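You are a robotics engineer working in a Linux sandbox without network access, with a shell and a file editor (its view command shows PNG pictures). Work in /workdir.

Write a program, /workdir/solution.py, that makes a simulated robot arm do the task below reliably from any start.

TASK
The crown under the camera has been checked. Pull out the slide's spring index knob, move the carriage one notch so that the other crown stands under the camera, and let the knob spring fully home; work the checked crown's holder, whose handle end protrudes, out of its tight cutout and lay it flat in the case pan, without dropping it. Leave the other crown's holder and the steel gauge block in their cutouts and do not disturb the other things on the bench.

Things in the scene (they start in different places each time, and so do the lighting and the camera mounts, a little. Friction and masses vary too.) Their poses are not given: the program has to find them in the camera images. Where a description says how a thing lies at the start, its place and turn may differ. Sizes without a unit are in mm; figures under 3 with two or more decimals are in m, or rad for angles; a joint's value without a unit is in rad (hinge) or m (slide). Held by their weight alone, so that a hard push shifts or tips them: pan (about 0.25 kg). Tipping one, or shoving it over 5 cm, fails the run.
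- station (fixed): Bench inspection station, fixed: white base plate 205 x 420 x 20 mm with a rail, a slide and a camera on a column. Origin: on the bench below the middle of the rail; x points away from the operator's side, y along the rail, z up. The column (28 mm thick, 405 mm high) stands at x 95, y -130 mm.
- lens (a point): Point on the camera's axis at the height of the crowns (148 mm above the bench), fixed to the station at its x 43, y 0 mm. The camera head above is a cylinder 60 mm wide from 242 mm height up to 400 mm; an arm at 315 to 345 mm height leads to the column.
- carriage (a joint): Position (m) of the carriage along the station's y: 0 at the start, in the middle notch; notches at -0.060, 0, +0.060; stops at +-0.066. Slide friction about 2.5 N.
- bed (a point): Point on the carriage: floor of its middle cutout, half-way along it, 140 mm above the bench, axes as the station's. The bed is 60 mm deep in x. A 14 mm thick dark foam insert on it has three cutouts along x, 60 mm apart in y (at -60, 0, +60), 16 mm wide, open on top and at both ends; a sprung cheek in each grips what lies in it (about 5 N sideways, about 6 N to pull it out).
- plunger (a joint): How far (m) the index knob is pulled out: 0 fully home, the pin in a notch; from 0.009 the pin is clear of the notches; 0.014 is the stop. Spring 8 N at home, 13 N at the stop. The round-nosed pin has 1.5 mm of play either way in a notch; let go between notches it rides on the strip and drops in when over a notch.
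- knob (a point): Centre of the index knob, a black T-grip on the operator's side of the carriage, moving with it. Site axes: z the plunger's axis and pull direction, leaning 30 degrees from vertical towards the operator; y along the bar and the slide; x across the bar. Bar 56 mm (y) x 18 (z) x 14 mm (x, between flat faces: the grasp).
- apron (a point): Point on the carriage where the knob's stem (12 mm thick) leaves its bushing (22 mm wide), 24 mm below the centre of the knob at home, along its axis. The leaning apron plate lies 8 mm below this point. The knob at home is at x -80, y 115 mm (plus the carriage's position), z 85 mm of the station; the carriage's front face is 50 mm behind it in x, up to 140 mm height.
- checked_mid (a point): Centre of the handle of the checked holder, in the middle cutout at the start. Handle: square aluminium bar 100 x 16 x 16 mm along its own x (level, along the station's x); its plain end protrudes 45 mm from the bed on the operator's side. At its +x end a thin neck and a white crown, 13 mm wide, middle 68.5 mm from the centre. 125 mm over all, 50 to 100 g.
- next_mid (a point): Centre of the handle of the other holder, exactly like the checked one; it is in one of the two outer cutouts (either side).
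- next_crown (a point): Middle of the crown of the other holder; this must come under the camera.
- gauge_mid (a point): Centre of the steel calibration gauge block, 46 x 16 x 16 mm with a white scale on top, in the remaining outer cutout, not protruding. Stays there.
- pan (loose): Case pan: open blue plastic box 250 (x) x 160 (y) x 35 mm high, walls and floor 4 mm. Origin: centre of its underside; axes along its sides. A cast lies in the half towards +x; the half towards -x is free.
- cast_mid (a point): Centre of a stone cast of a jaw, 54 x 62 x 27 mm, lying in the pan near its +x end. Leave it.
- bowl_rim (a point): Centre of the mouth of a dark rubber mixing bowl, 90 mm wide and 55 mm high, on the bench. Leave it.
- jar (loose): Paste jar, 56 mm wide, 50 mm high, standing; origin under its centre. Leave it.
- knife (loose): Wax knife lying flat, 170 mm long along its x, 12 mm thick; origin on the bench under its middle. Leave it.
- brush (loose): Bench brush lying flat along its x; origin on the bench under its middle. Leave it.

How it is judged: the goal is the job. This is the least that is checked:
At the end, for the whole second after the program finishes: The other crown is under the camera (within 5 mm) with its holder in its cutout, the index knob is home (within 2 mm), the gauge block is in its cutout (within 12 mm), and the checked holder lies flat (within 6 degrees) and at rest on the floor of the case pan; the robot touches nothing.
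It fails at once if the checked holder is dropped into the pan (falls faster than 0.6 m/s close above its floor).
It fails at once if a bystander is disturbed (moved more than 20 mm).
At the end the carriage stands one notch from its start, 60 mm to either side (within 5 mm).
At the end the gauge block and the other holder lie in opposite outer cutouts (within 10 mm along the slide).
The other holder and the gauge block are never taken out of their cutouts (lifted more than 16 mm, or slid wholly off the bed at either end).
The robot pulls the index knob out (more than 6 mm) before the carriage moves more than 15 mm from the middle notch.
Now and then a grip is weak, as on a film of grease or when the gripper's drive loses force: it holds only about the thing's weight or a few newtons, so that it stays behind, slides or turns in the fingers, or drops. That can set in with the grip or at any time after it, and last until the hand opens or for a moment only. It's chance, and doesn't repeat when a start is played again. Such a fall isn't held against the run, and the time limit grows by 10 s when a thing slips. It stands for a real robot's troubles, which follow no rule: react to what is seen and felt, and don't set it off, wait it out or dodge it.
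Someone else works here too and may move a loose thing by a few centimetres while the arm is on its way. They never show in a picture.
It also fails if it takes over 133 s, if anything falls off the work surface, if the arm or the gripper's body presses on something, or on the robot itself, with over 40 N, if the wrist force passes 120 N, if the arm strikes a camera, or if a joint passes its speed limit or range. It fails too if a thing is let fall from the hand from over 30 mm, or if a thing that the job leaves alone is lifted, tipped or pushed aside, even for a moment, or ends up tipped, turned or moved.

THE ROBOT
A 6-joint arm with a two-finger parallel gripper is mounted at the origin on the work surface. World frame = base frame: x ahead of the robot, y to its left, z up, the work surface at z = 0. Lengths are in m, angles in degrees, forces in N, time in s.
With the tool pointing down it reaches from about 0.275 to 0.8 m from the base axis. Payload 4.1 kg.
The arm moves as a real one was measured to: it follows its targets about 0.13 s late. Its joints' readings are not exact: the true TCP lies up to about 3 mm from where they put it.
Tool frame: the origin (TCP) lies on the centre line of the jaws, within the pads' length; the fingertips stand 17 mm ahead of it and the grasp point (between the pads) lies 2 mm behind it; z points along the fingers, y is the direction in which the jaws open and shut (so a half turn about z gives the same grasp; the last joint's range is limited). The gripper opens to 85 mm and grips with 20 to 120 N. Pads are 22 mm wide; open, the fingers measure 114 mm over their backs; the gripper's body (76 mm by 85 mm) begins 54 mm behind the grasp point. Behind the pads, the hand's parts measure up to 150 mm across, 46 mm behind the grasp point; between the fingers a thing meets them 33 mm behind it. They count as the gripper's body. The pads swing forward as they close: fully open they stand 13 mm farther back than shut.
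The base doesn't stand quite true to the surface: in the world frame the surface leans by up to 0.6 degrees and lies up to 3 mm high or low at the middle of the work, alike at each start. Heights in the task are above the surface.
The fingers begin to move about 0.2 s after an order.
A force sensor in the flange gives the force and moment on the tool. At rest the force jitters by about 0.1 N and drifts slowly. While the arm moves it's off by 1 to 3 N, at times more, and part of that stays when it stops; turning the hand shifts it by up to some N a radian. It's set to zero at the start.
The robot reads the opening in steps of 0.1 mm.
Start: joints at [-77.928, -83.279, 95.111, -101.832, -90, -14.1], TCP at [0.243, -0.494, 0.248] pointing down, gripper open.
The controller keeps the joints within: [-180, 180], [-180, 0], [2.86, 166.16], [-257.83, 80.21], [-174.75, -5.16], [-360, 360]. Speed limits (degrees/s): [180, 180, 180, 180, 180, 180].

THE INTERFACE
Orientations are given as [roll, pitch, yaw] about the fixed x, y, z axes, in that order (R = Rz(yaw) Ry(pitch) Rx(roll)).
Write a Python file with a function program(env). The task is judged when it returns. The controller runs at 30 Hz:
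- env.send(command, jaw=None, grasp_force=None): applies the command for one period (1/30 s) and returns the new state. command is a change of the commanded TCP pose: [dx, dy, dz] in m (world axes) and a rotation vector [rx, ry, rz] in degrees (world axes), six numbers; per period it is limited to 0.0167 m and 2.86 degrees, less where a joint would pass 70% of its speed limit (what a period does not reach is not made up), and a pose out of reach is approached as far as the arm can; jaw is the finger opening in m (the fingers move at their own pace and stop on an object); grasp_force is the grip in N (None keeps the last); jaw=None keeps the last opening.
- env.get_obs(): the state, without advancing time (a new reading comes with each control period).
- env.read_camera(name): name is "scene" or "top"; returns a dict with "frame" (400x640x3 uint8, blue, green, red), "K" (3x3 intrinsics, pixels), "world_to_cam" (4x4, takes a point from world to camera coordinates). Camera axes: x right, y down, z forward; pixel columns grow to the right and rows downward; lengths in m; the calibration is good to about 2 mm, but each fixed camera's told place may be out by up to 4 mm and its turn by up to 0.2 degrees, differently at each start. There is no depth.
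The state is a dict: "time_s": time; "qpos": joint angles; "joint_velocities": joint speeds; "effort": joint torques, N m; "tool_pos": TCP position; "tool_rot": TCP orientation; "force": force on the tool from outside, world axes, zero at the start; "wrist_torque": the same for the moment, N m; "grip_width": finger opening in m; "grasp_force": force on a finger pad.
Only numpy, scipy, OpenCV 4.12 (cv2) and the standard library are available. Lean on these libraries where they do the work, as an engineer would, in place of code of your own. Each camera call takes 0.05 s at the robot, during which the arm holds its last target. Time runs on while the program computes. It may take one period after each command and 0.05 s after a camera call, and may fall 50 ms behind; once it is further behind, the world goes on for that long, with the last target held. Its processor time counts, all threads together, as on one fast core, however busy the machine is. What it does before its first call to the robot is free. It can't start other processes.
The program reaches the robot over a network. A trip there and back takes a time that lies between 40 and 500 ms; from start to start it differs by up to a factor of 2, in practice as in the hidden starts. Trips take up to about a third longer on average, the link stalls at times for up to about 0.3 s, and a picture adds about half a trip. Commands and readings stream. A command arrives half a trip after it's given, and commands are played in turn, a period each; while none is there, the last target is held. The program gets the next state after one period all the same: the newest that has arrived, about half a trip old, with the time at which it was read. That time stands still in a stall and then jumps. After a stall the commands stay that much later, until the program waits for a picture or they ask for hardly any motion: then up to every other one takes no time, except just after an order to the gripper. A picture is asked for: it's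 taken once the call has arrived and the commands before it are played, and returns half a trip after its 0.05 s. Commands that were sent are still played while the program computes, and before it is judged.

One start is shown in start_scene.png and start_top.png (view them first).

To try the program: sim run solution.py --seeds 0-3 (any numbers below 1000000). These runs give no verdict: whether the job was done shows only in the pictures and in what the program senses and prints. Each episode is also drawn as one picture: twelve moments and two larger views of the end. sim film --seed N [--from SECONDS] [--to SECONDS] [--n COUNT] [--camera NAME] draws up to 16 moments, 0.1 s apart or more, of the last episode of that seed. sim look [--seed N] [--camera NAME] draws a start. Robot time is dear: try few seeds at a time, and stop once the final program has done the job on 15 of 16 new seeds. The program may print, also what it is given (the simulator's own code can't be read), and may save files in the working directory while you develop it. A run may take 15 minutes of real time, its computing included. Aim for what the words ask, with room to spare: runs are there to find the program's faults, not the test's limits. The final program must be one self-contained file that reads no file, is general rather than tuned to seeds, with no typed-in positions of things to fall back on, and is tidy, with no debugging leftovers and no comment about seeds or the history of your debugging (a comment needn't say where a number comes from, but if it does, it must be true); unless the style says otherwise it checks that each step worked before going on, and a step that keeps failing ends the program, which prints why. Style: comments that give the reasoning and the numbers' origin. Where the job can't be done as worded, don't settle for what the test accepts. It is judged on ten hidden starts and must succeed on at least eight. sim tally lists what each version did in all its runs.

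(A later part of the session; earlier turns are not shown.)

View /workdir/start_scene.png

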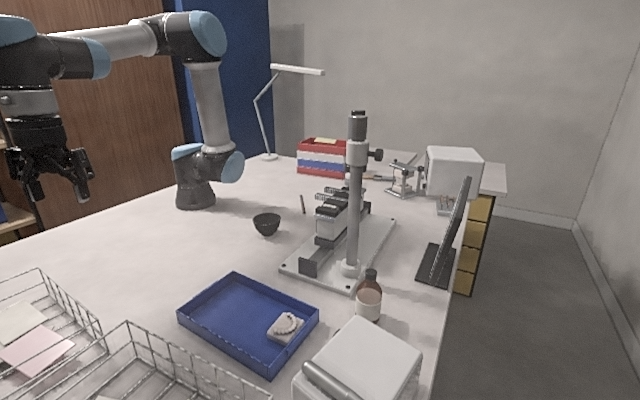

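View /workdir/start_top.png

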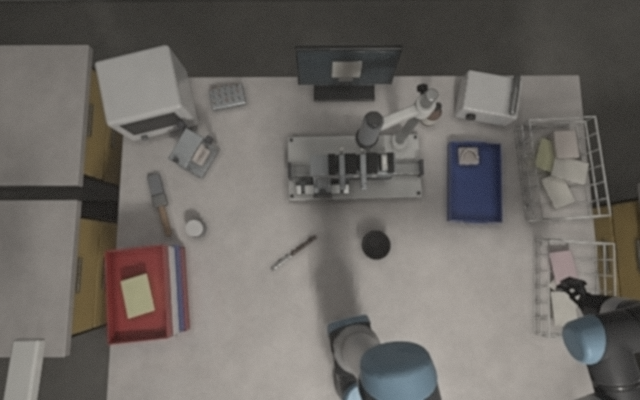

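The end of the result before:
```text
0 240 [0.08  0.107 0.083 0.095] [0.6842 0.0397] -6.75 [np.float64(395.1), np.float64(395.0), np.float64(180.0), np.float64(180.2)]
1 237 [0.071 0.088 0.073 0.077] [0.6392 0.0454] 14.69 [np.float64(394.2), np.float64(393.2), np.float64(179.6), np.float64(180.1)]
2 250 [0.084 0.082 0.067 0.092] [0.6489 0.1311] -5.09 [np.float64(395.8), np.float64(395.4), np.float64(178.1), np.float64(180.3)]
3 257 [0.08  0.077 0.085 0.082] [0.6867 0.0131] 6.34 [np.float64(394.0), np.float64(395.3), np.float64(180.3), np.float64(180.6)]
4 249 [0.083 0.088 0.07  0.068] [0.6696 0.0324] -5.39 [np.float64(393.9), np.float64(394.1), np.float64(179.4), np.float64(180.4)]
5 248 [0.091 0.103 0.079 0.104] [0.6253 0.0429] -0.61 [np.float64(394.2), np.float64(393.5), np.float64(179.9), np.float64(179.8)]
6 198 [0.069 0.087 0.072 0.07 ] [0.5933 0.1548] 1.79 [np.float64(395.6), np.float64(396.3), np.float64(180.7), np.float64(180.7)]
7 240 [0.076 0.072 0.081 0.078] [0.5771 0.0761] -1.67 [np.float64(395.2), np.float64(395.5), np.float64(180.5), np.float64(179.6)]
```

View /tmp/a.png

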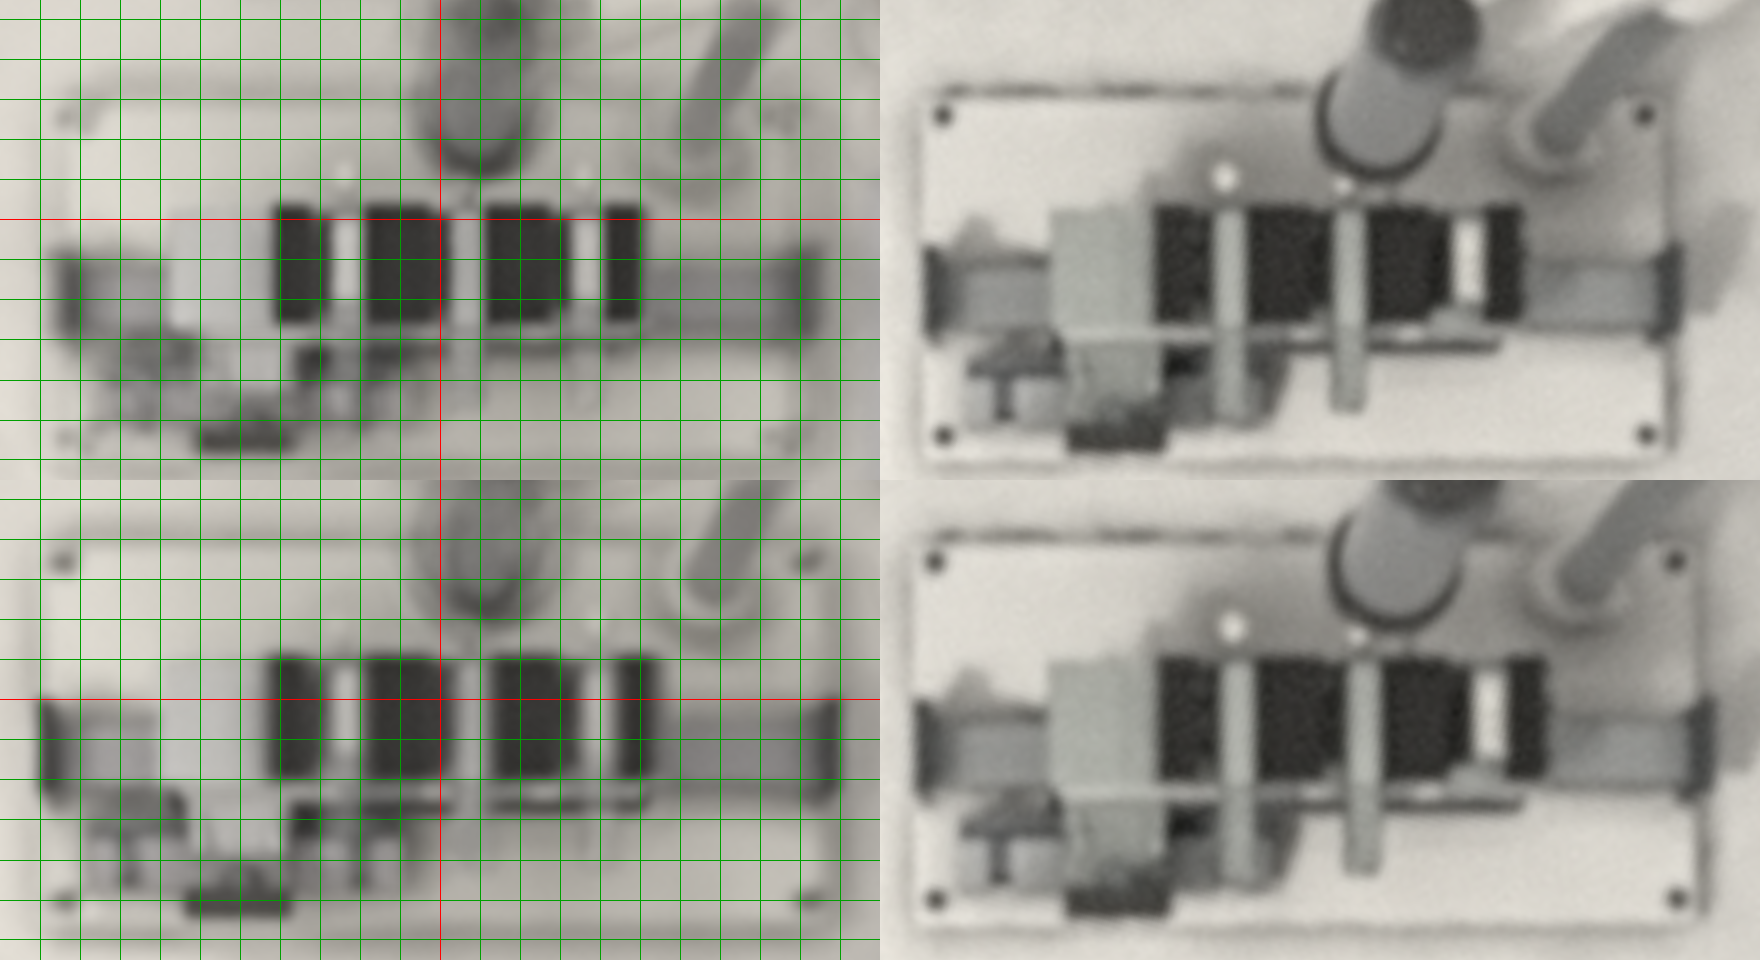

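```bash
cd /workdir; cat > ex1.py <<'E'
import numpy as np, cv2, pickle
from scipy.spatial.transform import Rotation as Rot
def program(env):
    P=np.load('/workdir/data/poses.npy')[0]
    Rs=Rot.from_euler('z',P[2]); org=np.r_[P[:2],0]-Rs.apply([.021,.014,0])
    S=lambda p: org+Rs.apply(p)
    o=env.get_obs(); st=dict(p=o['tool_pos'].copy(),R=Rot.from_euler('xyz',o['tool_rot'],degrees=True),o=o,tag='')
    log=[]
    def step(p,R=None,**k):
        R=st['R'] if R is None else R
        st['o']=env.send(np.r_[p-st['p'],(R*st['R'].inv()).as_rotvec(degrees=True)],**k); st['p']=p.copy(); st['R']=R
        log.append((st['tag'],p.copy(),st['o'])); return st['o']
    def wait(t,**k):
        for i in range(int(t*30)): step(st['p'],**k)
    def move(p,T,R=None):
        p0,R0=st['p'],st['R']; R=R0 if R is None else R; rv=(R*R0.inv()).as_rotvec(); n=int(T*30)
        for i in range(1,n+1):
            s=(1-np.cos(np.pi*i/n))/2; step(p0+s*(p-p0),Rot.from_rotvec(s*rv)*R0)
    def probe(d,dist,v,F):
        f0=st['o']['force']
        for i in range(int(dist/v*30)):
            o=step(st['p']+d*v/30)
            if -(o['force']-f0)@d>F: break
        wait(1)
    ax=Rs.apply([-.5,0,.866025]); ac=Rs.apply([.866025,0,.5]); ey=Rs.apply([0,1,0]); ex=Rs.apply([1,0,0]); ez=np.array([0,0,1.])
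    Rk=Rot.from_matrix(np.c_[np.cross(-ac,-ax),-ac,-ax]); K=S([-.08,.120,.085])
    try:
        st['tag']='go'; step(st['p'],jaw=0.,grasp_force=20); move(K+ax*.17,3.5,Rk); move(K+ax*.036,1.5); wait(1)
        st['tag']='probe'; probe(-ax,.02,.002,5)
        st['tag']='back'; move(K+ax*.04,1); wait(1,jaw=.036)
        st['tag']='down'; move(K+ax*.003,2); wait(1)
        st['tag']='close'; wait(2,jaw=0.,grasp_force=20)
        p=st['p'].copy()
        st['tag']='ac+'; move(p+ac*.001,.3); wait(1)
        st['tag']='ac-'; move(p-ac*.001,.3); wait(1); move(p,.3); wait(1)
        st['tag']='force'; wait(1,jaw=0.,grasp_force=60)
        st['tag']='pull'; probe(ax,.017,.004,22)
        st['tag']='in'; move(p+ax*.012,.5); wait(1)
        st['tag']='slide'; p=p+ey*.06; move(p+ax*.012,2); wait(1)
        st['tag']='lower'; move(p,2.5); wait(1)
        st['tag']='open'; wait(1,jaw=.036); move(p+ax*.14,1.5)
        st['tag']='toH'; H=S([-.052,.06,.156]); Rh=Rs*Rot.from_euler('x',180,degrees=True)
        step(st['p'],jaw=0.,grasp_force=20); move(H+ez*.06-ex*.03,2,Rh); move(H+ez*.027,1); wait(1)
        st['tag']='probeH'; probe(-ez,.02,.002,3)
        st['tag']='backH'; move(H+ez*.03,.7); wait(1,jaw=.04); move(H+ez*.004,1.5); wait(1)
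        st['tag']='closeH'; wait(2,jaw=0.,grasp_force=20)
        st['tag']='pullH'; wait(.6,jaw=0.,grasp_force=60); move(st['p']-ex*.035,2); wait(1)
        st['tag']='openH'; wait(1,jaw=.04); move(st['p']+ez*.05,1); wait(1)
        pics=[env.read_camera(n) for n in('top','scene')]
        pickle.dump(pics,open('data/ex1p.pkl','wb'))
    finally:
        pickle.dump((log,dict(ax=ax,ac=ac,ey=ey,ex=ex,K=K,H=S([-.052,.06,.156]))),open('data/ex1.pkl','wb'))
E
cp /tmp/poses.npy data/; sim run ex1.py --seeds 0; python3 -c "import matplotlib"
```

```text
seed 0: ran (63.01 s)
  peaks (forces smoothed over 0.04 s; joint_speed as a share of its limit): {'wrist_N': 67.44, 'joint_speed': 0.46}
seed 0 drawn, picture: /workdir/pics/film_9_0.png
1 run
Traceback (most recent call last):
  File "<string>", line 1, in <module>
    import matplotlib
ModuleNotFoundError: No module named 'matplotlib'
```

```bash
cd /workdir; cat > show.py <<'E'
import pickle,numpy as np
log,d=pickle.load(open('data/ex1.pkl','rb'))
np.set_printoptions(precision=2,suppress=True,linewidth=200)
last=None;k=0
for i,(t,p,o) in enumerate(log):
    k=0 if t!=last else k+1; last=t
    B=np.array([d['ac'],d['ey'],d['ax']]); O=d['K']
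    if t.endswith('H'): B=np.array([d['ex'],d['ey'],[0,0,1]]);O=d['H']
    n=20 if t in('go','toH','open','back','down','backH') else 5
    if k%n==0: print(t,'%.2f'%o['time_s'],B@(p-O)*1e3,B@(o['tool_pos']-O)*1e3,B@o['force'],(B@o['wrist_torque']*100).round(1),'%.1f %.0f'%(o['grip_width']*1e3,o['grasp_force']))
E
python3 show.py
```

View /workdir/pics/film_9_0.png

```text
go 0.00 [-156.39 -687.52  278.86] [-156.39 -687.52  278.86] [0. 0. 0.] [ 0.  -0.1  0. ] 85.4 0
go 0.47 [-142.8  -627.79  269.4 ] [-156.1  -686.22  278.63] [-1.13 -0.67 -0.27] [-5.7  3.8  2.6] 83.0 0
go 1.12 [-106.76 -469.35  244.31] [-139.78 -615.09  267.37] [-0.13  0.26  0.16] [-5.7  9.2  2.4] 0.0 0
go 1.75 [ -60.79 -267.27  212.32] [-105.13 -464.19  243.39] [-0.19  0.93 -0.84] [-5.1 27.3  3.3] 0.0 0
go 2.44 [-20.87 -91.77 184.53] [ -57.46 -255.13  209.99] [ 0.87  0.89 -1.7 ] [-5.9 46.9  2.1] 0.0 0
go 3.10 [ -0.87  -3.84 170.61] [-19.17 -85.57 183.41] [3.89 0.73 0.09] [-3.3 62.9  1.6] 0.0 0
go 3.77 [ -0.    0.  136.5] [ -1.28  -5.65 170.88] [ 3.32 -1.74  0.26] [-1.9 70.6 -0.6] 0.0 0
go 4.43 [-0.   -0.   51.67] [  0.16   0.05 139.07] [ 2.58 -0.48  1.05] [-1.8 69.9 -0.1] 0.0 0
go 5.13 [-0. -0. 36.] [-0.02 -0.01 51.34] [ 1.32 -1.71 -0.27] [-3.  71.2  0.3] 0.0 0
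go 5.78 [-0. -0. 36.] [ 0.   -0.01 36.  ] [ 3.31 -1.34  0.66] [-3.9 69.5  0.4] 0.0 0
probe 5.78 [-0.    0.   35.93] [ 0.   -0.01 36.  ] [ 3.31 -1.34  0.66] [-3.9 69.5  0.4] 0.0 0
probe 6.01 [ 0.   0.  35.6] [ 0.01  0.   36.  ] [ 2.87 -1.22  0.42] [-3.  71.9 -0.1] 0.0 0
probe 6.20 [ 0.    0.   35.27] [-0.   -0.   35.99] [ 3.13 -1.15  0.36] [-4.1 70.3 -0.4] 0.0 0
probe 6.29 [ 0.    0.   34.93] [-0.  0. 36.] [ 2.93 -1.65  0.27] [-3.5 71.6 -0.7] 0.0 0
probe 6.53 [ 0.   0.  34.6] [ 0.    0.   35.66] [ 2.8  -1.38  0.25] [-3.  71.4 -0.4] 0.0 0
probe 6.65 [ 0.    0.   34.27] [ 0.   -0.   35.43] [ 2.9  -1.18  0.25] [-3.4 71.1  0.7] 0.0 0
probe 6.83 [ 0.    0.   33.93] [-0.   -0.   35.14] [ 2.41 -0.72  0.8 ] [-2.7 72.9 -0.6] 0.0 0
probe 7.02 [ 0.   0.  33.6] [ 0.01 -0.   34.88] [ 2.43 -0.82  0.5 ] [-1.8 72.8  0.2] 0.0 0
probe 7.18 [ 0.    0.   33.27] [ 0.   -0.   34.39] [ 2.48 -0.4   0.99] [-0.6 71.7  1. ] 0.0 0
probe 7.34 [ 0.    0.   32.93] [ 0.    0.   34.14] [ 2.94 -0.98  0.2 ] [-1.8 70.6  0.4] 0.0 0
probe 7.50 [ 0.   0.  32.6] [ 0.   -0.   33.77] [ 3.3  -1.12  0.15] [-2.8 70.5  0.4] 0.0 0
probe 7.68 [ 0.    0.   32.27] [ 0.  -0.  33.4] [ 3.15 -0.62  0.2 ] [-1.3 70.9  0.4] 0.0 0
probe 7.78 [ 0.    0.   31.93] [-0.   0.  33.2] [ 3.18 -0.08 -0.75] [ 0.4 71.3  1.6] 0.0 0
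probe 8.03 [ 0.   0.  31.6] [-0.    0.   32.75] [ 3.49 -0.77 -0.04] [-1.6 71.1  0.8] 0.0 0
probe 8.17 [ 0.    0.   31.27] [ 0.01 -0.   32.44] [ 3.3  -0.48  0.28] [-0.3 70.3  0.3] 0.0 0
probe 8.37 [ 0.    0.   30.93] [-0.    0.   32.03] [ 3.27 -1.18  0.41] [-3.2 69.6  1.1] 0.0 0
probe 8.53 [ 0.   0.  30.6] [ 0.01  0.   31.73] [ 3.05 -0.86  0.72] [-2.9 69.7  0.9] 0.0 0
probe 8.68 [ 0.    0.   30.27] [ 0.   -0.   31.46] [ 2.99 -1.1   0.43] [-3.2 70.3  0.9] 0.0 0
probe 8.85 [ 0.    0.   29.93] [ 0.   -0.   31.11] [ 3.06 -0.7   0.36] [-2.3 70.5 -0. ] 0.0 0
probe 9.02 [ 0.   0.  29.6] [ 0.01 -0.01 30.84] [ 3.07 -1.    0.84] [-3.7 71.4 -0.6] 0.0 0
probe 9.13 [ 0.    0.   29.27] [ 0.01  0.   30.65] [ 2.85 -1.14  0.8 ] [-4.2 72.1  0.5] 0.0 0
probe 9.36 [ 0.    0.   28.93] [ 0.   -0.   30.14] [ 3.14 -0.65  0.64] [-1.8 70.3  0.8] 0.0 0
probe 9.52 [ 0.   0.  28.6] [ 0.01 -0.   29.77] [ 2.9  -1.36  0.26] [-3.4 71.7  0.7] 0.0 0
probe 9.69 [ 0.    0.   28.27] [ 0.01 -0.   29.37] [ 3.2  -1.25  0.43] [-5.7 70.3 -0.8] 0.0 0
probe 9.86 [ 0.    0.   27.93] [ 0.    0.   29.06] [ 2.69 -1.59  0.79] [-4.2 69.7  0.1] 0.0 0
probe 10.00 [ 0.   0.  27.6] [ 0.   -0.01 28.76] [ 3.29 -1.92  0.76] [-6.4 70.7 -1.4] 0.0 0
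probe 10.12 [ 0.    0.   27.27] [ 0.   -0.   28.53] [ 3.66 -1.47  0.7 ] [-3.9 70.5  0.7] 0.0 0
probe 10.37 [ 0.    0.   26.93] [ 0.   -0.   28.03] [ 3.13 -1.63  1.09] [-5.4 69.5  0.2] 0.0 0
probe 10.53 [ 0.   0.  26.6] [ 0.01 -0.01 27.72] [ 3.09 -1.18  0.65] [-3.  71.6  1. ] 0.0 0
probe 10.68 [ 0.    0.   26.33] [ 0.05  0.02 27.52] [ 1.05 -1.93  7.91] [-27.8 141.8   0.8] 0.0 4
probe 10.82 [ 0.    0.   26.33] [ 0.09  0.04 27.43] [-1.99 -3.49 15.06] [-58.  217.    1.3] 0.0 7
probe 10.99 [ 0.    0.   26.33] [ 0.14  0.09 27.34] [-5.   -3.41 21.66] [-72.2 292.1   0.9] 0.0 10
probe 11.12 [ 0.    0.   26.33] [ 0.18  0.21 27.24] [-8.22 -4.24 29.57] [-76.8 375.6  -0.5] 0.0 14
probe 11.37 [ 0.    0.   26.33] [ 0.2   0.34 27.22] [-9.64 -4.03 32.33] [-78.  409.1  -0.5] 0.0 16
probe 11.52 [ 0.    0.   26.33] [ 0.2   0.34 27.22] [-9.42 -3.97 32.2 ] [-77.7 410.   -0.1] 0.0 16
back 11.69 [ 0.    0.   26.37] [ 0.2   0.34 27.21] [-9.69 -4.   32.38] [-77.2 410.5  -0.1] 0.0 16
back 12.36 [ 0.    0.   37.18] [ 0.09  0.36 27.42] [-3.96 -1.56 16.1 ] [-14.3 255.4  -0.1] 0.0 8
back 13.01 [ 0.  0. 40.] [ 0.02  0.   37.44] [ 3.94 -1.63 -0.48] [-2.7 69.8  0.1] 0.0 0
down 13.68 [ 0.    0.   39.97] [ 0. -0. 40.] [ 2.73 -1.09 -0.12] [-3.3 72.8  0.5] 36.0 0
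down 14.32 [ 0.   0.  29.9] [ 0.01 -0.01 39.76] [ 2.58 -1.19 -0.16] [-4.2 72.  -0.5] 36.0 0
down 15.03 [-0.    0.   11.42] [ 0.01 -0.   27.85] [ 2.99 -1.47  0.65] [-3.9 71.3 -1. ] 36.0 0
down 15.68 [0. 0. 3.] [ 0.   -0.01 10.47] [ 4.05 -0.4  -0.5 ] [-1.  69.8  1.2] 36.0 0
down 16.32 [0. 0. 3.] [-0.01 -0.01  3.02] [ 2.72 -0.96  1.03] [-2.5 71.7 -0.3] 36.0 0
close 16.67 [0. 0. 3.] [ 0. -0.  3.] [ 2.85 -0.74  0.74] [-1.4 70.7  0.6] 36.0 0
close 16.87 [0. 0. 3.] [ 0. -0.  3.] [ 2.72 -0.57  0.52] [-2.3 70.8 -0.4] 36.0 0
close 17.03 [0. 0. 3.] [ 0. -0.  3.] [ 2.88 -0.8   0.74] [-1.6 71.6  0.9] 36.0 0
close 17.19 [0. 0. 3.] [0.   0.   3.01] [ 2.95 -0.81  0.9 ] [-2.  71.8  0.3] 36.0 0
close 17.32 [0. 0. 3.] [0.01 0.   3.01] [ 2.55 -0.82  0.26] [-2.3 71.9 -0.4] 32.4 0
close 17.52 [0. 0. 3.] [-3.3   0.58  2.44] [-34.32  -4.37  35.77] [ -75.5 1035.     3.4] 13.9 19
close 17.69 [0. 0. 3.] [-3.31  0.64  2.45] [-33.9   -4.79  33.98] [ -78.9 1025.2    2.3] 13.9 19
close 17.80 [0. 0. 3.] [-3.3   0.64  2.45] [-33.99  -4.36  34.28] [ -78.9 1025.8    2.9] 13.9 19
close 18.02 [0. 0. 3.] [-3.31  0.64  2.45] [-33.44  -4.72  34.46] [ -78.3 1024.3    3.5] 13.9 19
close 18.18 [0. 0. 3.] [-3.3   0.65  2.46] [-33.72  -4.67  33.98] [ -78.  1025.7    3.4] 13.9 19
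close 18.29 [0. 0. 3.] [-3.31  0.64  2.45] [-33.9   -4.68  34.16] [ -77.4 1024.7    3.2] 13.9 19
close 18.52 [0. 0. 3.] [-3.31  0.64  2.45] [-33.77  -4.91  34.28] [ -78.4 1024.6    3.8] 13.9 19
ac+ 18.63 [0.03 0.   3.  ] [-3.31  0.64  2.45] [-33.93  -5.07  33.74] [ -78.7 1024.9    4. ] 13.9 19
ac+ 18.83 [0.75 0.   3.  ] [-3.3   0.64  2.45] [-33.97  -4.76  34.51] [ -78.6 1025.1    3.5] 13.9 19
ac+ 19.01 [1. 0. 3.] [-3.31  0.64  2.45] [-34.19  -4.83  34.05] [ -77.5 1025.1    3.4] 13.9 19
ac+ 19.18 [1. 0. 3.] [-3.3   0.65  2.46] [-33.84  -5.19  34.56] [ -78.2 1025.1    4.2] 13.9 19
ac+ 19.31 [1. 0. 3.] [-3.26  0.67  2.44] [-35.88  -4.94  36.27] [ -80.1 1074.1    3.9] 13.9 20
ac+ 19.52 [1. 0. 3.] [-3.09  0.83  2.39] [-42.11  -4.97  43.63] [ -81.  1254.6    3.1] 13.9 23
ac+ 19.69 [1. 0. 3.] [-3.08  0.88  2.38] [-42.31  -4.46  44.21] [ -81.4 1264.4    3.3] 13.9 23
ac+ 19.87 [1. 0. 3.] [-3.08  0.88  2.38] [-42.36  -4.78  44.47] [ -80.7 1265.     3.8] 13.9 23
ac- 19.93 [0.94 0.   3.  ] [-3.07  0.89  2.38] [-42.89  -3.99  44.04] [ -81.5 1265.1    3.4] 13.9 23
ac- 20.15 [-0.5 -0.   3. ] [-3.08  0.88  2.38] [-42.17  -4.62  44.31] [ -80.6 1265.7    2.8] 13.9 23
ac- 20.32 [-1.  0.  3.] [-3.07  0.89  2.39] [-42.31  -4.49  44.62] [ -81.3 1265.5    2.4] 13.9 23
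ac- 20.46 [-1.  0.  3.] [-3.08  0.89  2.39] [-42.47  -4.33  44.3 ] [ -80.9 1265.2    2.9] 13.9 23
ac- 20.66 [-1.  0.  3.] [-3.31  0.94  2.46] [-34.37  -2.09  34.53] [ -24.  1050.1    3.4] 13.9 20
ac- 20.81 [-1.  0.  3.] [-3.55  0.91  2.53] [-24.63   0.64  23.67] [ 43.9 788.9   5.8] 13.8 19
ac- 20.99 [-1.  0.  3.] [-3.58  0.89  2.55] [-23.05   1.2   22.4 ] [ 57.4 755.8   7. ] 13.8 19
ac- 21.13 [-1.  0.  3.] [-3.59  0.89  2.54] [-23.05   1.18  22.13] [ 58.1 754.1   7.7] 13.8 19
ac- 21.27 [-0.88  0.    3.  ] [-3.59  0.9   2.54] [-22.81   1.38  22.49] [ 58.  754.6   7.1] 13.8 19
ac- 21.48 [-0.12  0.    3.  ] [-3.58  0.9   2.55] [-22.85   1.22  22.5 ] [ 57.9 755.1   6.7] 13.8 19
ac- 21.67 [0. 0. 3.] [-3.58  0.89  2.54] [-22.86   1.28  22.23] [ 56.5 753.9   6.7] 13.8 19
ac- 21.79 [0. 0. 3.] [-3.58  0.89  2.54] [-23.22   1.42  22.71] [ 56.  762.1   6.6] 13.8 19
ac- 22.00 [0. 0. 3.] [-3.38  0.86  2.48] [-30.81  -0.89  32.14] [ -1.3 955.3   5.4] 13.8 22
ac- 22.12 [0. 0. 3.] [-3.33  0.86  2.47] [-32.77  -1.62  34.12] [ -16.8 1006.4    4.6] 13.8 22
ac- 22.15 [0. 0. 3.] [-3.32  0.86  2.47] [-33.27  -1.41  34.15] [ -18.5 1007.8    4.6] 13.8 22
ac- 22.47 [0. 0. 3.] [-3.33  0.85  2.47] [-33.31  -1.78  34.  ] [ -22.  1012.     3.5] 13.8 22
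force 22.57 [0. 0. 3.] [-3.33  0.86  2.47] [-33.19  -1.4   34.4 ] [ -20.8 1013.8    4. ] 13.8 22
force 22.76 [0. 0. 3.] [-3.33  0.85  2.47] [-33.39  -1.52  34.62] [ -21.5 1012.9    3.9] 13.8 22
force 22.93 [0. 0. 3.] [-3.33  0.86  2.47] [-32.68  -1.44  34.29] [ -21.4 1014.     4. ] 13.8 22
force 23.07 [0. 0. 3.] [-3.32  0.86  2.56] [-34.36  -2.93  38.55] [ -41.6 1057.4    4.8] 13.0 65
force 23.20 [0. 0. 3.] [-3.33  0.87  2.56] [-34.79  -2.73  38.28] [ -42.3 1058.7    4.9] 13.0 64
force 23.34 [0. 0. 3.] [-3.33  0.86  2.56] [-34.68  -2.79  37.91] [ -41.5 1058.9    4.3] 13.0 64
pull 23.57 [0.   0.   3.13] [-3.33  0.86  2.56] [-34.6   -2.76  38.  ] [ -42.  1059.3    5.1] 13.0 64
pull 23.70 [0.  0.  3.8] [-3.32  0.86  2.56] [-34.4   -2.86  38.43] [ -43.2 1059.6    4.9] 13.0 64
pull 23.91 [0.   0.   4.47] [-3.33  0.86  2.56] [-34.35  -2.94  38.11] [ -42.5 1059.5    5.3] 13.0 64
pull 24.06 [0.   0.   5.13] [-3.33  0.87  2.57] [-34.76  -2.9   37.87] [ -42.3 1057.8    4.4] 13.0 64
pull 24.06 [0.  0.  5.8] [-3.33  0.87  2.57] [-34.76  -2.9   37.87] [ -42.3 1057.8    4.4] 13.0 64
pull 24.38 [0.   0.   5.93] [-3.46  0.76  2.87] [-22.06   0.94   6.55] [ 61.4 728.4   8.4] 13.0 60
pull 24.57 [0.   0.   5.93] [-3.48  0.6   2.9 ] [-20.63   1.08   3.16] [ 66.9 687.3   8.7] 13.0 60
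pull 24.77 [0.   0.   5.93] [-3.5   0.38  3.16] [-16.82   1.22  -8.03] [ 71.2 567.4   9.7] 13.0 58
pull 24.88 [0.   0.   5.93] [-3.52  0.35  3.54] [-16.72   1.63  -8.24] [ 72.9 565.8  11.2] 13.0 58
pull 25.08 [0.   0.   5.93] [-3.51  0.35  4.19] [-16.74   1.65  -9.25] [ 72.7 564.1  10.1] 13.0 58
pull 25.26 [0.   0.   5.93] [-3.51  0.35  4.26] [-16.56   1.59  -9.24] [ 72.7 562.2  10. ] 13.0 58
in 25.32 [0.   0.   6.03] [-3.51  0.35  4.26] [-16.41   1.73  -8.99] [ 72.3 563.6  10. ] 13.0 58
in 25.45 [0.   0.   9.07] [-3.51  0.34  4.26] [-16.25   1.42  -9.09] [ 72.5 562.3  10.2] 13.0 58
in 25.64 [ 0.   0.  13.5] [-3.51  0.35  4.26] [-16.59   1.78  -9.22] [ 72.7 562.6   9.4] 13.0 58
in 25.78 [ 0. -0. 15.] [-3.51  0.35  4.27] [-16.07   1.79  -9.13] [ 72.6 561.7  11. ] 13.0 58
in 25.99 [ 0. -0. 15.] [-3.55  0.32  6.19] [-15.91   1.19  -9.1 ] [ 70.8 551.6   9.6] 13.0 58
in 26.15 [ 0. -0. 15.] [-3.54  0.28  9.45] [-16.14   0.25 -11.36] [ 61.4 560.3  10.1] 13.0 58
in 26.27 [ 0. -0. 15.] [-3.54  0.27 10.26] [-15.94   0.93 -12.05] [ 68.8 543.5  10. ] 13.0 58
in 26.45 [ 0. -0. 15.] [-3.54  0.25 12.72] [-15.84   0.48 -12.14] [ 60.7 545.4   9.4] 13.0 58
in 26.67 [ 0. -0. 15.] [-3.5   0.25 13.22] [-15.48   0.77 -12.48] [ 65.9 533.4   9.4] 13.0 58
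slide 26.83 [ 0.    0.04 15.  ] [-3.51  0.25 13.22] [-15.3    0.82 -12.06] [ 65.3 532.7   9.2] 13.0 58
slide 26.92 [ 0.    1.47 15.  ] [-3.51  0.25 13.22] [-15.51   0.64 -12.43] [ 65.6 532.4  10.7] 13.0 58
slide 27.09 [ 0.    4.84 15.  ] [-3.51  0.25 13.22] [-15.52   0.64 -12.27] [ 65.8 533.    9.7] 13.0 58
slide 27.32 [ 0.    9.93 15.  ] [-3.51  0.25 13.22] [-15.     0.96 -12.21] [ 64.4 533.1   9.9] 13.0 58
slide 27.48 [ 0.   16.38 15.  ] [-3.51  0.31 13.21] [-15.69  -1.07 -11.91] [ 18.5 535.4  10. ] 13.0 58
slide 27.66 [ 0.   23.76 15.  ] [-3.51  1.49 13.11] [-15.81  -3.59 -12.26] [-56.6 541.1  12.2] 13.0 58
slide 27.82 [ 0.   31.57 15.  ] [-3.54  4.92 13.09] [-16.18  -4.09 -12.02] [-59.  548.7  11.1] 13.0 58
slide 27.99 [-0.   39.27 15.  ] [-3.55 10.05 13.08] [-16.04  -4.24 -11.87] [-60.6 547.7  11.9] 13.0 58
slide 28.17 [ 0.   46.34 15.  ] [-3.56 16.87 13.06] [-15.66  -3.16 -12.54] [-59.3 550.1  11.4] 13.0 58
slide 28.33 [ 0.   52.29 15.  ] [-3.58 24.27 13.04] [-15.27  -3.75 -11.6 ] [-60.8 545.8  10.3] 13.0 58
slide 28.42 [-0.   56.73 15.  ] [-3.57 28.14 13.04] [-16.57  -4.26 -10.61] [-58.4 551.3  10.3] 13.0 58
slide 28.42 [-0.   59.34 15.  ] [-3.57 28.14 13.04] [-16.57  -4.26 -10.61] [-58.4 551.3  10.3] 13.0 58
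slide 28.75 [-0. 60. 15.] [-3.59 43.24 13.02] [-16.47  -4.19 -10.84] [-54.4 551.9   9.4] 13.0 58
slide 28.93 [-0. 60. 15.] [-3.62 48.23 13.03] [-15.59  -4.39 -11.64] [-59.1 548.1   7.3] 13.0 58
slide 29.16 [-0. 60. 15.] [-3.62 53.64 13.  ] [-14.9   -4.84 -11.78] [-54.  553.6   8.3] 13.0 58
slide 29.32 [-0. 60. 15.] [-3.62 57.26 13.01] [-15.84  -3.83 -11.3 ] [-47.9 551.6   7.5] 13.0 58
slide 29.45 [-0. 60. 15.] [-3.63 59.03 13.  ] [-16.22  -3.54 -11.84] [-46.7 552.    7.1] 13.0 58
slide 29.66 [-0. 60. 15.] [-3.59 59.66 13.01] [-16.13  -3.95 -12.25] [-49.  548.4   7.6] 13.0 58
lower 29.82 [-0.   60.   14.99] [-3.6  59.68 13.01] [-15.99  -3.62 -11.83] [-49.2 548.7   8.4] 13.0 58
lower 29.98 [ 0.   60.   14.81] [-3.59 59.68 13.01] [-16.16  -3.31 -11.86] [-48.6 549.2   8.2] 13.0 58
lower 30.15 [ 0.   60.   14.37] [-3.6  59.69 13.01] [-16.22  -3.99 -11.86] [-48.4 548.9   7.8] 13.0 58
lower 30.32 [-0.  60.  13.7] [-3.6  59.69 13.01] [-16.22  -3.75 -11.93] [-48.9 549.    8.5] 13.0 58
lower 30.44 [-0.   60.   12.82] [-3.59 59.68 12.93] [-15.72  -3.77 -11.91] [-48.5 548.7   7.5] 13.0 58
lower 30.62 [-0.   60.   11.78] [-3.58 59.68 12.85] [-15.81  -3.58 -11.55] [-48.8 549.4   7.8] 13.0 58
lower 30.81 [-0.   60.   10.61] [-3.57 59.68 12.33] [-15.72  -3.46 -10.79] [-48.6 544.6   8.5] 13.0 58
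lower 30.98 [-0.   60.    9.38] [-3.57 59.69 11.6 ] [-15.57  -3.93 -10.66] [-48.7 547.9   8.6] 13.0 58
lower 31.13 [ 0.   60.    8.12] [-3.57 59.7  10.8 ] [-15.68  -3.87 -10.44] [-48.  549.1   8.6] 13.0 58
lower 31.32 [-0.   60.    6.91] [-3.57 59.72  9.6 ] [-15.8   -3.42 -10.71] [-44.  554.3   8.4] 13.0 58
lower 31.48 [-0.   60.    5.79] [-3.58 59.75  8.56] [-16.    -3.12  -9.83] [-42.3 559.3   8.6] 13.0 59
lower 31.65 [ 0.  60.   4.8] [-3.57 59.76  7.33] [-16.34  -3.43  -8.98] [-41.2 562.2   8.9] 13.0 59
lower 31.82 [-0. 60.  4.] [-3.58 59.78  6.11] [-15.86  -3.    -8.57] [-42.2 566.    7.9] 13.0 59
lower 31.97 [-0.   60.    3.42] [-3.58 59.79  5.04] [-16.56  -3.28  -8.67] [-40.4 568.7   7.2] 13.0 59
lower 32.11 [-0.   60.    3.08] [-3.58 59.8   4.09] [-16.55  -2.84  -8.31] [-40.  572.9   7.8] 13.0 59
lower 32.27 [ 0. 60.  3.] [-3.55 60.01  3.56] [-22.09  -3.75   6.06] [-58.  714.2   6.3] 13.0 61
lower 32.49 [ 0. 60.  3.] [-3.47 60.58  3.32] [-31.51  -3.27  28.77] [-71.9 962.4   2. ] 13.0 64
lower 32.65 [ 0. 60.  3.] [-3.41 60.94  3.2 ] [-36.02  -4.93  41.66] [ -81.6 1095.8    1. ] 13.0 66
lower 32.78 [ 0. 60.  3.] [-3.38 61.19  3.12] [-39.77  -5.33  51.33] [-105.  1192.7    0.6] 13.0 67
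lower 32.98 [ 0. 60.  3.] [-3.36 61.2   3.11] [-40.61  -5.5   52.56] [-121.  1209.1    0.5] 13.0 68
lower 33.17 [ 0. 60.  3.] [-3.36 61.19  3.1 ] [-40.33  -5.79  52.35] [-121.  1210.    -0.1] 13.0 68
open 33.32 [ 0. 60.  3.] [-3.36 61.2   3.1 ] [-40.37  -6.08  52.67] [-120.8 1209.1   -0.1] 13.0 68
open 33.99 [ 0. 60.  3.] [-1.51 60.83  3.18] [ 4.14 -2.14  0.1 ] [-7.5 61.2 -0. ] 20.1 0
open 34.67 [ 0.   60.   22.65] [-0.01 60.    3.01] [ 3.21 -0.62  0.35] [-2.4 71.1  0.6] 36.0 0
open 35.30 [ -0.    60.   112.14] [-0.07 59.97 24.89] [ 2.29 -1.39  2.  ] [-2.3 71.8 -0.1] 36.0 0
toH 35.79 [-99.5  120.    52.84] [-73.43 120.06   7.93] [2.46 0.38 1.05] [-2.1 74.4 -1.3] 36.0 0
toH 36.42 [-82.13  90.    54.63] [-99.21 119.97  52.59] [ 1.66 -1.09  1.  ] [-1.1 74.6 -1.4] 36.0 0
toH 37.11 [-47.38  30.    58.21] [-82.34  90.47  54.45] [ 0.33 -1.33  1.43] [-10.8  61.5   0.9] 0.0 0
toH 37.83 [-30.   0.  60.] [-45.33  26.77  58.37] [-4.56 -0.09 -0.29] [-14.9  28.4   3.4] 0.0 0
toH 38.49 [-7.5   0.   35.25] [-29.63   0.14  59.61] [-5.59 -1.55  0.2 ] [-4.6 19.4  3.9] 0.0 0
toH 39.12 [ 0.  0. 27.] [-7.3  -0.01 35.01] [-6.1  -1.56 -0.47] [-5.7 17.2  4.9] 0.0 0
toH 39.83 [ 0.  0. 27.] [-0.  0. 27.] [-5.32 -1.6   0.2 ] [-5.8 18.5  4.6] 0.0 0
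probeH 39.87 [ 0.    0.   26.93] [ 0.   -0.   27.01] [-5.81 -1.94  0.33] [-5.5 18.3  4.4] 0.0 0
probeH 40.02 [ 0.   0.  26.6] [ 0.    0.   27.01] [-5.6  -1.99  0.34] [-5.2 18.5  5.1] 0.0 0
probeH 40.16 [ 0.    0.   26.27] [-0.  0. 27.] [-5.65 -1.72  0.21] [-5.1 20.1  4.7] 0.0 0
probeH 40.37 [ 0.    0.   25.93] [ 0.   -0.01 26.98] [-5.44 -1.56  0.59] [-6.1 18.3  4.9] 0.0 0
probeH 40.45 [ 0.   0.  25.6] [ 0.   -0.   26.86] [-5.88 -1.51  0.35] [-5.6 19.7  4.6] 0.0 0
probeH 40.69 [ 0.    0.   25.27] [ 0.  -0.  26.4] [-5.63 -1.45  1.01] [-3.9 18.6  4.2] 0.0 0
probeH 40.87 [ 0.    0.   24.93] [-0.  0. 26.] [-6.26 -0.69  0.27] [-4.3 20.2  5. ] 0.0 0
probeH 40.98 [ 0.   0.  24.6] [-0.   -0.   25.78] [-6.14 -1.51  0.05] [-4.  19.6  5.7] 0.0 0
probeH 41.18 [ 0.    0.   24.27] [-0.   -0.   25.38] [-5.63 -1.58  0.11] [-4.6 18.9  5.2] 0.0 0
probeH 41.33 [ 0.    0.   23.93] [ 0.    0.01 25.1 ] [-5.46 -1.54  0.28] [-6.2 17.9  4.1] 0.0 0
probeH 41.53 [ 0.   0.  23.6] [-0.  -0.  24.7] [-5.53 -1.66  0.09] [-4.1 18.   5.3] 0.0 0
probeH 41.64 [ 0.    0.   23.27] [ 0.   -0.01 24.45] [-5.7  -1.63  0.22] [-4.6 18.3  4.3] 0.0 0
probeH 41.81 [ 0.    0.   22.93] [-0.   -0.01 24.1 ] [-5.82 -1.44 -0.37] [-5.2 19.4  4.4] 0.0 0
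probeH 42.02 [ 0.   0.  22.6] [-0.   -0.01 23.68] [-5.07 -1.57 -0.61] [-6.6 18.3  4.8] 0.0 0
probeH 42.20 [ 0.    0.   22.27] [-0.   -0.   23.33] [-5.39 -1.57 -0.6 ] [-7.3 16.9  3.7] 0.0 0
probeH 42.33 [ 0.    0.   21.93] [ 0.   -0.   23.08] [-5.57 -2.7  -0.43] [-7.5 18.4  3.5] 0.0 0
probeH 42.53 [ 0.   0.  21.6] [ 0.    0.   22.75] [-5.47 -2.27 -0.02] [-6.9 17.6  4.5] 0.0 0
probeH 42.67 [ 0.    0.   21.27] [ 0.   -0.   22.48] [-4.93 -2.02  0.08] [-7.8 16.6  4.3] 0.0 0
probeH 42.84 [ 0.    0.   20.93] [-0.   -0.   22.11] [-4.87 -1.78  0.53] [-5.3 16.2  4.3] 0.0 0
probeH 42.98 [ 0.   0.  20.6] [-0.   -0.01 21.84] [-5.23 -2.09  0.3 ] [-6.4 18.1  4.5] 0.0 0
probeH 43.20 [ 0.    0.   20.27] [-0.   -0.   21.33] [-5.37 -1.81  0.01] [-6.2 18.1  3.7] 0.0 0
probeH 43.33 [ 0.    0.   19.93] [-0.01 -0.   21.07] [-4.98 -1.73  0.73] [-4.9 17.6  4.5] 0.0 0
probeH 43.52 [ 0.   0.  19.6] [-0.   -0.01 20.74] [-5.71 -1.96  0.38] [-5.4 18.8  5.9] 0.0 0
probeH 43.68 [ 0.    0.   19.27] [ 0.   -0.01 20.49] [-6.09 -1.78  0.32] [-5.4 19.3  4.4] 0.0 0
probeH 43.83 [ 0.    0.   18.93] [-0.   -0.   20.21] [-5.33 -1.75  0.29] [-6.9 19.2  5.5] 0.0 0
probeH 44.02 [ 0.   0.  18.6] [ 0.   -0.   19.74] [-4.86 -2.19  0.35] [-7.5 18.2  4.2] 0.0 0
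probeH 44.12 [ 0.    0.   18.27] [-0.   -0.   19.52] [-5.16 -2.63  0.12] [-7.3 17.8  4.7] 0.0 0
probeH 44.35 [ 0.    0.   17.93] [-0.01 -0.   19.11] [-5.95 -2.41 -0.58] [-9.  19.8  4.6] 0.0 0
probeH 44.51 [ 0.   0.  17.6] [-0.01 -0.   18.77] [-5.34 -2.12 -0.62] [-7.8 18.4  5.1] 0.0 0
probeH 44.66 [ 0.    0.   17.27] [ 0.   -0.01 18.46] [-5.06 -2.11 -0.11] [-7.4 19.5  4.8] 0.0 0
probeH 44.83 [ 0.    0.   16.93] [-0.    0.01 18.06] [-5.64 -2.55 -0.01] [-7.5 19.9  4.5] 0.0 0
probeH 44.95 [ 0.   0.  16.6] [ 0.   -0.01 17.83] [-5.22 -2.11 -0.29] [-7.6 17.7  4.5] 0.0 0
probeH 45.09 [ 0.    0.   16.27] [ 0.   -0.01 17.56] [-5.37 -2.75 -0.43] [-9.  19.3  3.9] 0.0 0
probeH 45.35 [ 0.    0.   15.93] [-0.01  0.   17.02] [-5.54 -2.74 -0.18] [-8.9 19.3  5.3] 0.0 0
probeH 45.52 [ 0.   0.  15.6] [ 0.   -0.   16.71] [-5.53 -2.67 -0.43] [-9.1 18.3  4. ] 0.0 0
probeH 45.66 [ 0.    0.   15.27] [-0.   -0.   16.43] [-5.56 -2.6  -0.08] [-8.9 19.9  4.4] 0.0 0
probeH 45.79 [ 0.    0.   14.93] [-0.   -0.   16.19] [-5.68 -2.41  0.2 ] [-7.6 19.7  3.8] 0.0 0
probeH 45.99 [ 0.   0.  14.6] [ 0.   -0.   15.85] [-5.83 -2.06 -0.05] [-7.8 19.7  4.8] 0.0 0
probeH 46.20 [ 0.    0.   14.27] [ 0.02  0.   15.62] [-6.91 -2.54  3.31] [-11.9  61.8   4.8] -0.0 2
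probeH 46.36 [ 0.    0.   14.27] [ 0.03  0.01 15.54] [-8.99 -2.47  6.57] [-18.2 110.3   4.5] 0.0 3
probeH 46.52 [ 0.    0.   14.27] [ 0.03  0.01 15.46] [-9.9  -2.73  8.31] [-23.7 142.9   4.8] 0.0 4
probeH 46.70 [ 0.    0.   14.27] [ 0.07  0.01 15.26] [-11.36  -2.9   11.78] [-28.5 177.1   5.2] 0.0 6
probeH 46.87 [ 0.    0.   14.27] [ 0.08  0.02 15.21] [-11.66  -3.16  12.01] [-30.3 186.1   5. ] 0.0 6
probeH 47.03 [ 0.    0.   14.27] [ 0.08  0.02 15.23] [-11.52  -2.93  12.29] [-30.7 185.5   5.2] 0.0 6
probeH 47.18 [ 0.    0.   14.27] [ 0.08  0.02 15.21] [-11.83  -2.8   12.3 ] [-30.1 185.9   5.6] 0.0 6
backH 47.23 [ 0.    0.   14.35] [ 0.08  0.01 15.22] [-11.72  -3.55  12.23] [-30.9 186.1   4.7] 0.0 6
backH 47.89 [ 0.  0. 30.] [-0.04  0.   16.52] [-3.97 -1.35 -0.32] [-6.3 15.4  4.4] 0.0 0
backH 48.56 [ 0.  0. 30.] [ 0.02 -0.   29.93] [-5.01 -2.28 -0.57] [-9.5 17.   4.6] 0.0 0
backH 49.16 [ 0.    0.   26.96] [-0. -0. 30.] [-5.26 -1.99 -0.7 ] [-7.9 17.3  3.9] 40.0 0
backH 49.87 [ 0.   0.  10.5] [ 0.01  0.   25.94] [-4.87 -2.56  0.08] [-9.7 15.8  4. ] 40.0 0
backH 50.53 [0. 0. 4.] [-0.01  0.    9.78] [-6.09 -1.84 -0.87] [-7.  18.6  5. ] 40.0 0
backH 51.23 [0. 0. 4.] [-0. -0.  4.] [-5.97 -2.25 -0.01] [-7.3 18.1  4.5] 40.0 0
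closeH 51.41 [0. 0. 4.] [-0.   -0.01  4.  ] [-5.49 -2.2  -0.11] [-7.5 18.1  4.9] 40.0 0
closeH 51.55 [0. 0. 4.] [-0. -0.  4.] [-5.59 -2.26  0.09] [-7.4 18.   4.9] 40.0 0
closeH 51.75 [0. 0. 4.] [-0.   -0.01  4.  ] [-5.42 -2.57 -0.08] [-7.2 18.7  5. ] 40.0 0
closeH 51.86 [0. 0. 4.] [-0. -0.  4.] [-5.46 -2.51  0.01] [-7.3 19.1  4.5] 40.0 0
closeH 52.02 [0. 0. 4.] [-0. -0.  4.] [-5.58 -2.34 -0.02] [-7.2 18.3  4.5] 38.6 0
closeH 52.22 [0. 0. 4.] [0.   0.04 4.16] [-6.24 -3.66  1.69] [-50.3  53.4   9.3] 15.2 24
closeH 52.38 [0. 0. 4.] [ 0.   -0.05  4.15] [-6.33 -2.68  1.56] [-25.7  51.4  13.1] 15.2 24
closeH 52.58 [0. 0. 4.] [ 0.   -0.04  4.16] [-6.53 -2.7   1.28] [-25.3  50.7  14. ] 15.2 24
closeH 52.73 [0. 0. 4.] [ 0.01 -0.05  4.16] [-6.34 -2.91  1.01] [-26.2  51.2  13.4] 15.2 24
closeH 52.92 [0. 0. 4.] [ 0.   -0.05  4.15] [-6.18 -3.14  1.35] [-25.7  50.8  12.8] 15.2 24
closeH 53.09 [0. 0. 4.] [ 0.   -0.05  4.16] [-6.32 -2.75  0.73] [-25.5  51.5  12.3] 15.2 24
closeH 53.17 [0. 0. 4.] [ 0.   -0.05  4.16] [-6.01 -2.97  1.5 ] [-26.   50.9  12.3] 15.2 24
pullH 53.35 [0. 0. 4.] [ 0.01 -0.06  4.16] [-6.1  -2.42  1.25] [-25.9  50.7  12.7] 15.2 24
pullH 53.49 [0. 0. 4.] [ 0.01 -0.05  4.16] [-6.42 -2.77  1.  ] [-25.9  50.5  13.5] 15.2 24
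pullH 53.73 [0. 0. 4.] [ 0.   -0.05  4.15] [-6.   -3.02  1.16] [-25.2  51.   13.5] 15.2 24
pullH 53.93 [0. 0. 4.] [ 0.01 -0.05  4.25] [-7.28 -3.25  2.88] [-29.4  69.9  13.5] 14.1 63
pullH 54.08 [-0.22  0.    4.  ] [ 0.01 -0.04  4.26] [-7.18 -3.01  2.85] [-29.   70.2  11.9] 14.1 63
pullH 54.23 [-1.51 -0.    4.  ] [ 0.01 -0.05  4.26] [-7.14 -3.06  2.94] [-29.2  68.8  12.2] 14.1 63
pullH 54.42 [-3.9 -0.   4. ] [ 0.01 -0.05  4.26] [-7.27 -3.06  3.05] [-28.7  70.3  13.4] 14.1 63
pullH 54.57 [-7.21  0.    4.  ] [-0.01 -0.04  4.26] [-6.35 -2.89  2.36] [-26.   49.8  12.3] 14.1 63
pullH 54.72 [-11.23   0.     4.  ] [-0.16 -0.07  4.3 ] [-0.25 -2.32 -0.56] [ -17.4 -119.    16.9] 14.1 62
pullH 54.92 [-15.67   0.     4.  ] [-1.94 -0.06  4.29] [ 0.35 -1.85 -0.73] [  -2.  -137.3   19.3] 14.1 62
pullH 55.03 [-20.24  -0.     4.  ] [-3.8  -0.07  4.27] [ 0.48 -1.67 -0.92] [  -7.7 -139.8   16.7] 14.1 62
pullH 55.26 [-24.62  -0.     4.  ] [-8.58 -0.1   4.21] [-0.22 -2.19 -0.85] [ -10.9 -131.1   14.8] 14.1 62
pullH 55.43 [-28.51  -0.     4.  ] [-13.01  -0.1    4.22] [ 0.89 -2.35 -1.55] [ -12.4 -132.3   11.9] 14.1 62
pullH 55.52 [-31.66  -0.     4.  ] [-15.48  -0.11   4.22] [ 0.61 -2.7  -0.5 ] [ -14.3 -132.3   10.2] 14.1 62
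pullH 55.66 [-33.84  -0.     4.  ] [-19.12  -0.11   4.22] [ 0.9  -3.19 -1.13] [ -16.2 -130.1    9.3] 14.1 62
pullH 55.86 [-34.9  -0.    4. ] [-24.35  -0.11   4.22] [-0.25 -2.07 -1.09] [ -14.4 -127.7    7.5] 14.1 62
pullH 56.08 [-35.   0.   4.] [-29.19  -0.11   4.25] [ 0.77 -2.34 -0.28] [ -14.8 -127.8    5.1] 14.1 62
pullH 56.23 [-35.   0.   4.] [-31.78  -0.11   4.23] [-0.06 -3.29 -1.62] [ -16.9 -125.7    5.1] 14.1 62
pullH 56.37 [-35.   0.   4.] [-33.46  -0.12   4.22] [ 1.15 -3.26 -0.71] [ -17.4 -127.6    2.7] 14.1 62
pullH 56.57 [-35.   0.   4.] [-34.47  -0.11   4.23] [ 0.95 -2.63 -0.74] [ -15.1 -128.3    2.7] 14.1 62
pullH 56.70 [-35.   0.   4.] [-34.54  -0.11   4.23] [ 0.71 -2.34 -0.42] [ -14.1 -132.     4.1] 14.1 62
pullH 56.92 [-35.   0.   4.] [-34.53  -0.12   4.23] [ 0.87 -2.15 -0.55] [ -13.9 -134.7    4.1] 14.1 62
openH 57.02 [-35.   0.   4.] [-34.54  -0.11   4.23] [ 0.88 -2.08 -0.6 ] [ -13.6 -135.7    3.4] 14.1 62
openH 57.16 [-35.   0.   4.] [-34.54  -0.11   4.23] [ 0.89 -2.22 -0.58] [ -14.1 -134.     3.6] 14.1 62
openH 57.33 [-35.   0.   4.] [-34.53  -0.12   4.23] [ 1.01 -2.52 -0.83] [ -13.6 -135.2    3. ] 14.1 62
openH 57.52 [-35.   0.   4.] [-34.53  -0.12   4.23] [ 0.65 -2.43 -0.12] [ -13.2 -135.4    3.6] 14.1 62
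openH 57.67 [-35.   0.   4.] [-34.64  -0.11   4.18] [-6.07 -2.9   0.09] [-12.7  19.5   4.1] 17.6 0
openH 57.86 [-35.   0.   4.] [-35.    -0.01   4.  ] [-4.29 -2.    0.46] [-6.8 14.8  4.1] 40.0 0
openH 58.02 [-35.     0.     4.14] [-35.    -0.01   4.  ] [-4.71 -2.17  0.48] [-5.6 16.   3.1] 40.0 0
openH 58.16 [-35.     0.     8.77] [-35.01  -0.     4.  ] [-4.15 -1.9   0.38] [-6.7 15.9  3.6] 40.0 0
openH 58.29 [-35.     0.    18.83] [-35.    -0.01   4.  ] [-4.87 -2.09  0.21] [-5.7 15.1  3.7] 40.0 0
openH 58.52 [-35.     0.    31.61] [-35.01  -0.01   4.06] [-4.7  -1.88  0.27] [-5.5 15.   3.6] 40.0 0
openH 58.69 [-35.     0.    43.69] [-35.05  -0.01   6.89] [-6.33 -1.61 -0.71] [-7.6 19.3  5. ] 40.0 0
openH 58.87 [-35.     0.    51.84] [-35.03  -0.01  15.71] [-5.03 -1.54 -1.26] [-7.2 19.7  4.9] 40.0 0
openH 58.92 [-35.   0.  54.] [-35.01  -0.01  19.7 ] [-5.01 -1.35 -0.62] [-7.6 19.6  4.3] 40.0 0
openH 59.12 [-35.   0.  54.] [-34.96  -0.01  34.8 ] [-4.88 -2.33 -0.12] [-6.1 18.4  4. ] 40.0 0
openH 59.33 [-35.   0.  54.] [-34.96   0.    47.49] [-5.46 -2.05 -1.04] [-7.3 17.7  4.5] 40.0 0
openH 59.52 [-35.   0.  54.] [-34.96   0.    53.03] [-5.69 -2.58 -0.6 ] [-7.6 19.   4.4] 40.0 0
openH 59.63 [-35.   0.  54.] [-34.98   0.    53.85] [-5.33 -1.83 -0.19] [-7.2 18.1  4.3] 40.0 0
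openH 59.86 [-35.   0.  54.] [-35.    -0.    53.99] [-5.13 -1.82 -0.69] [-7.1 18.3  5.3] 40.0 0
```

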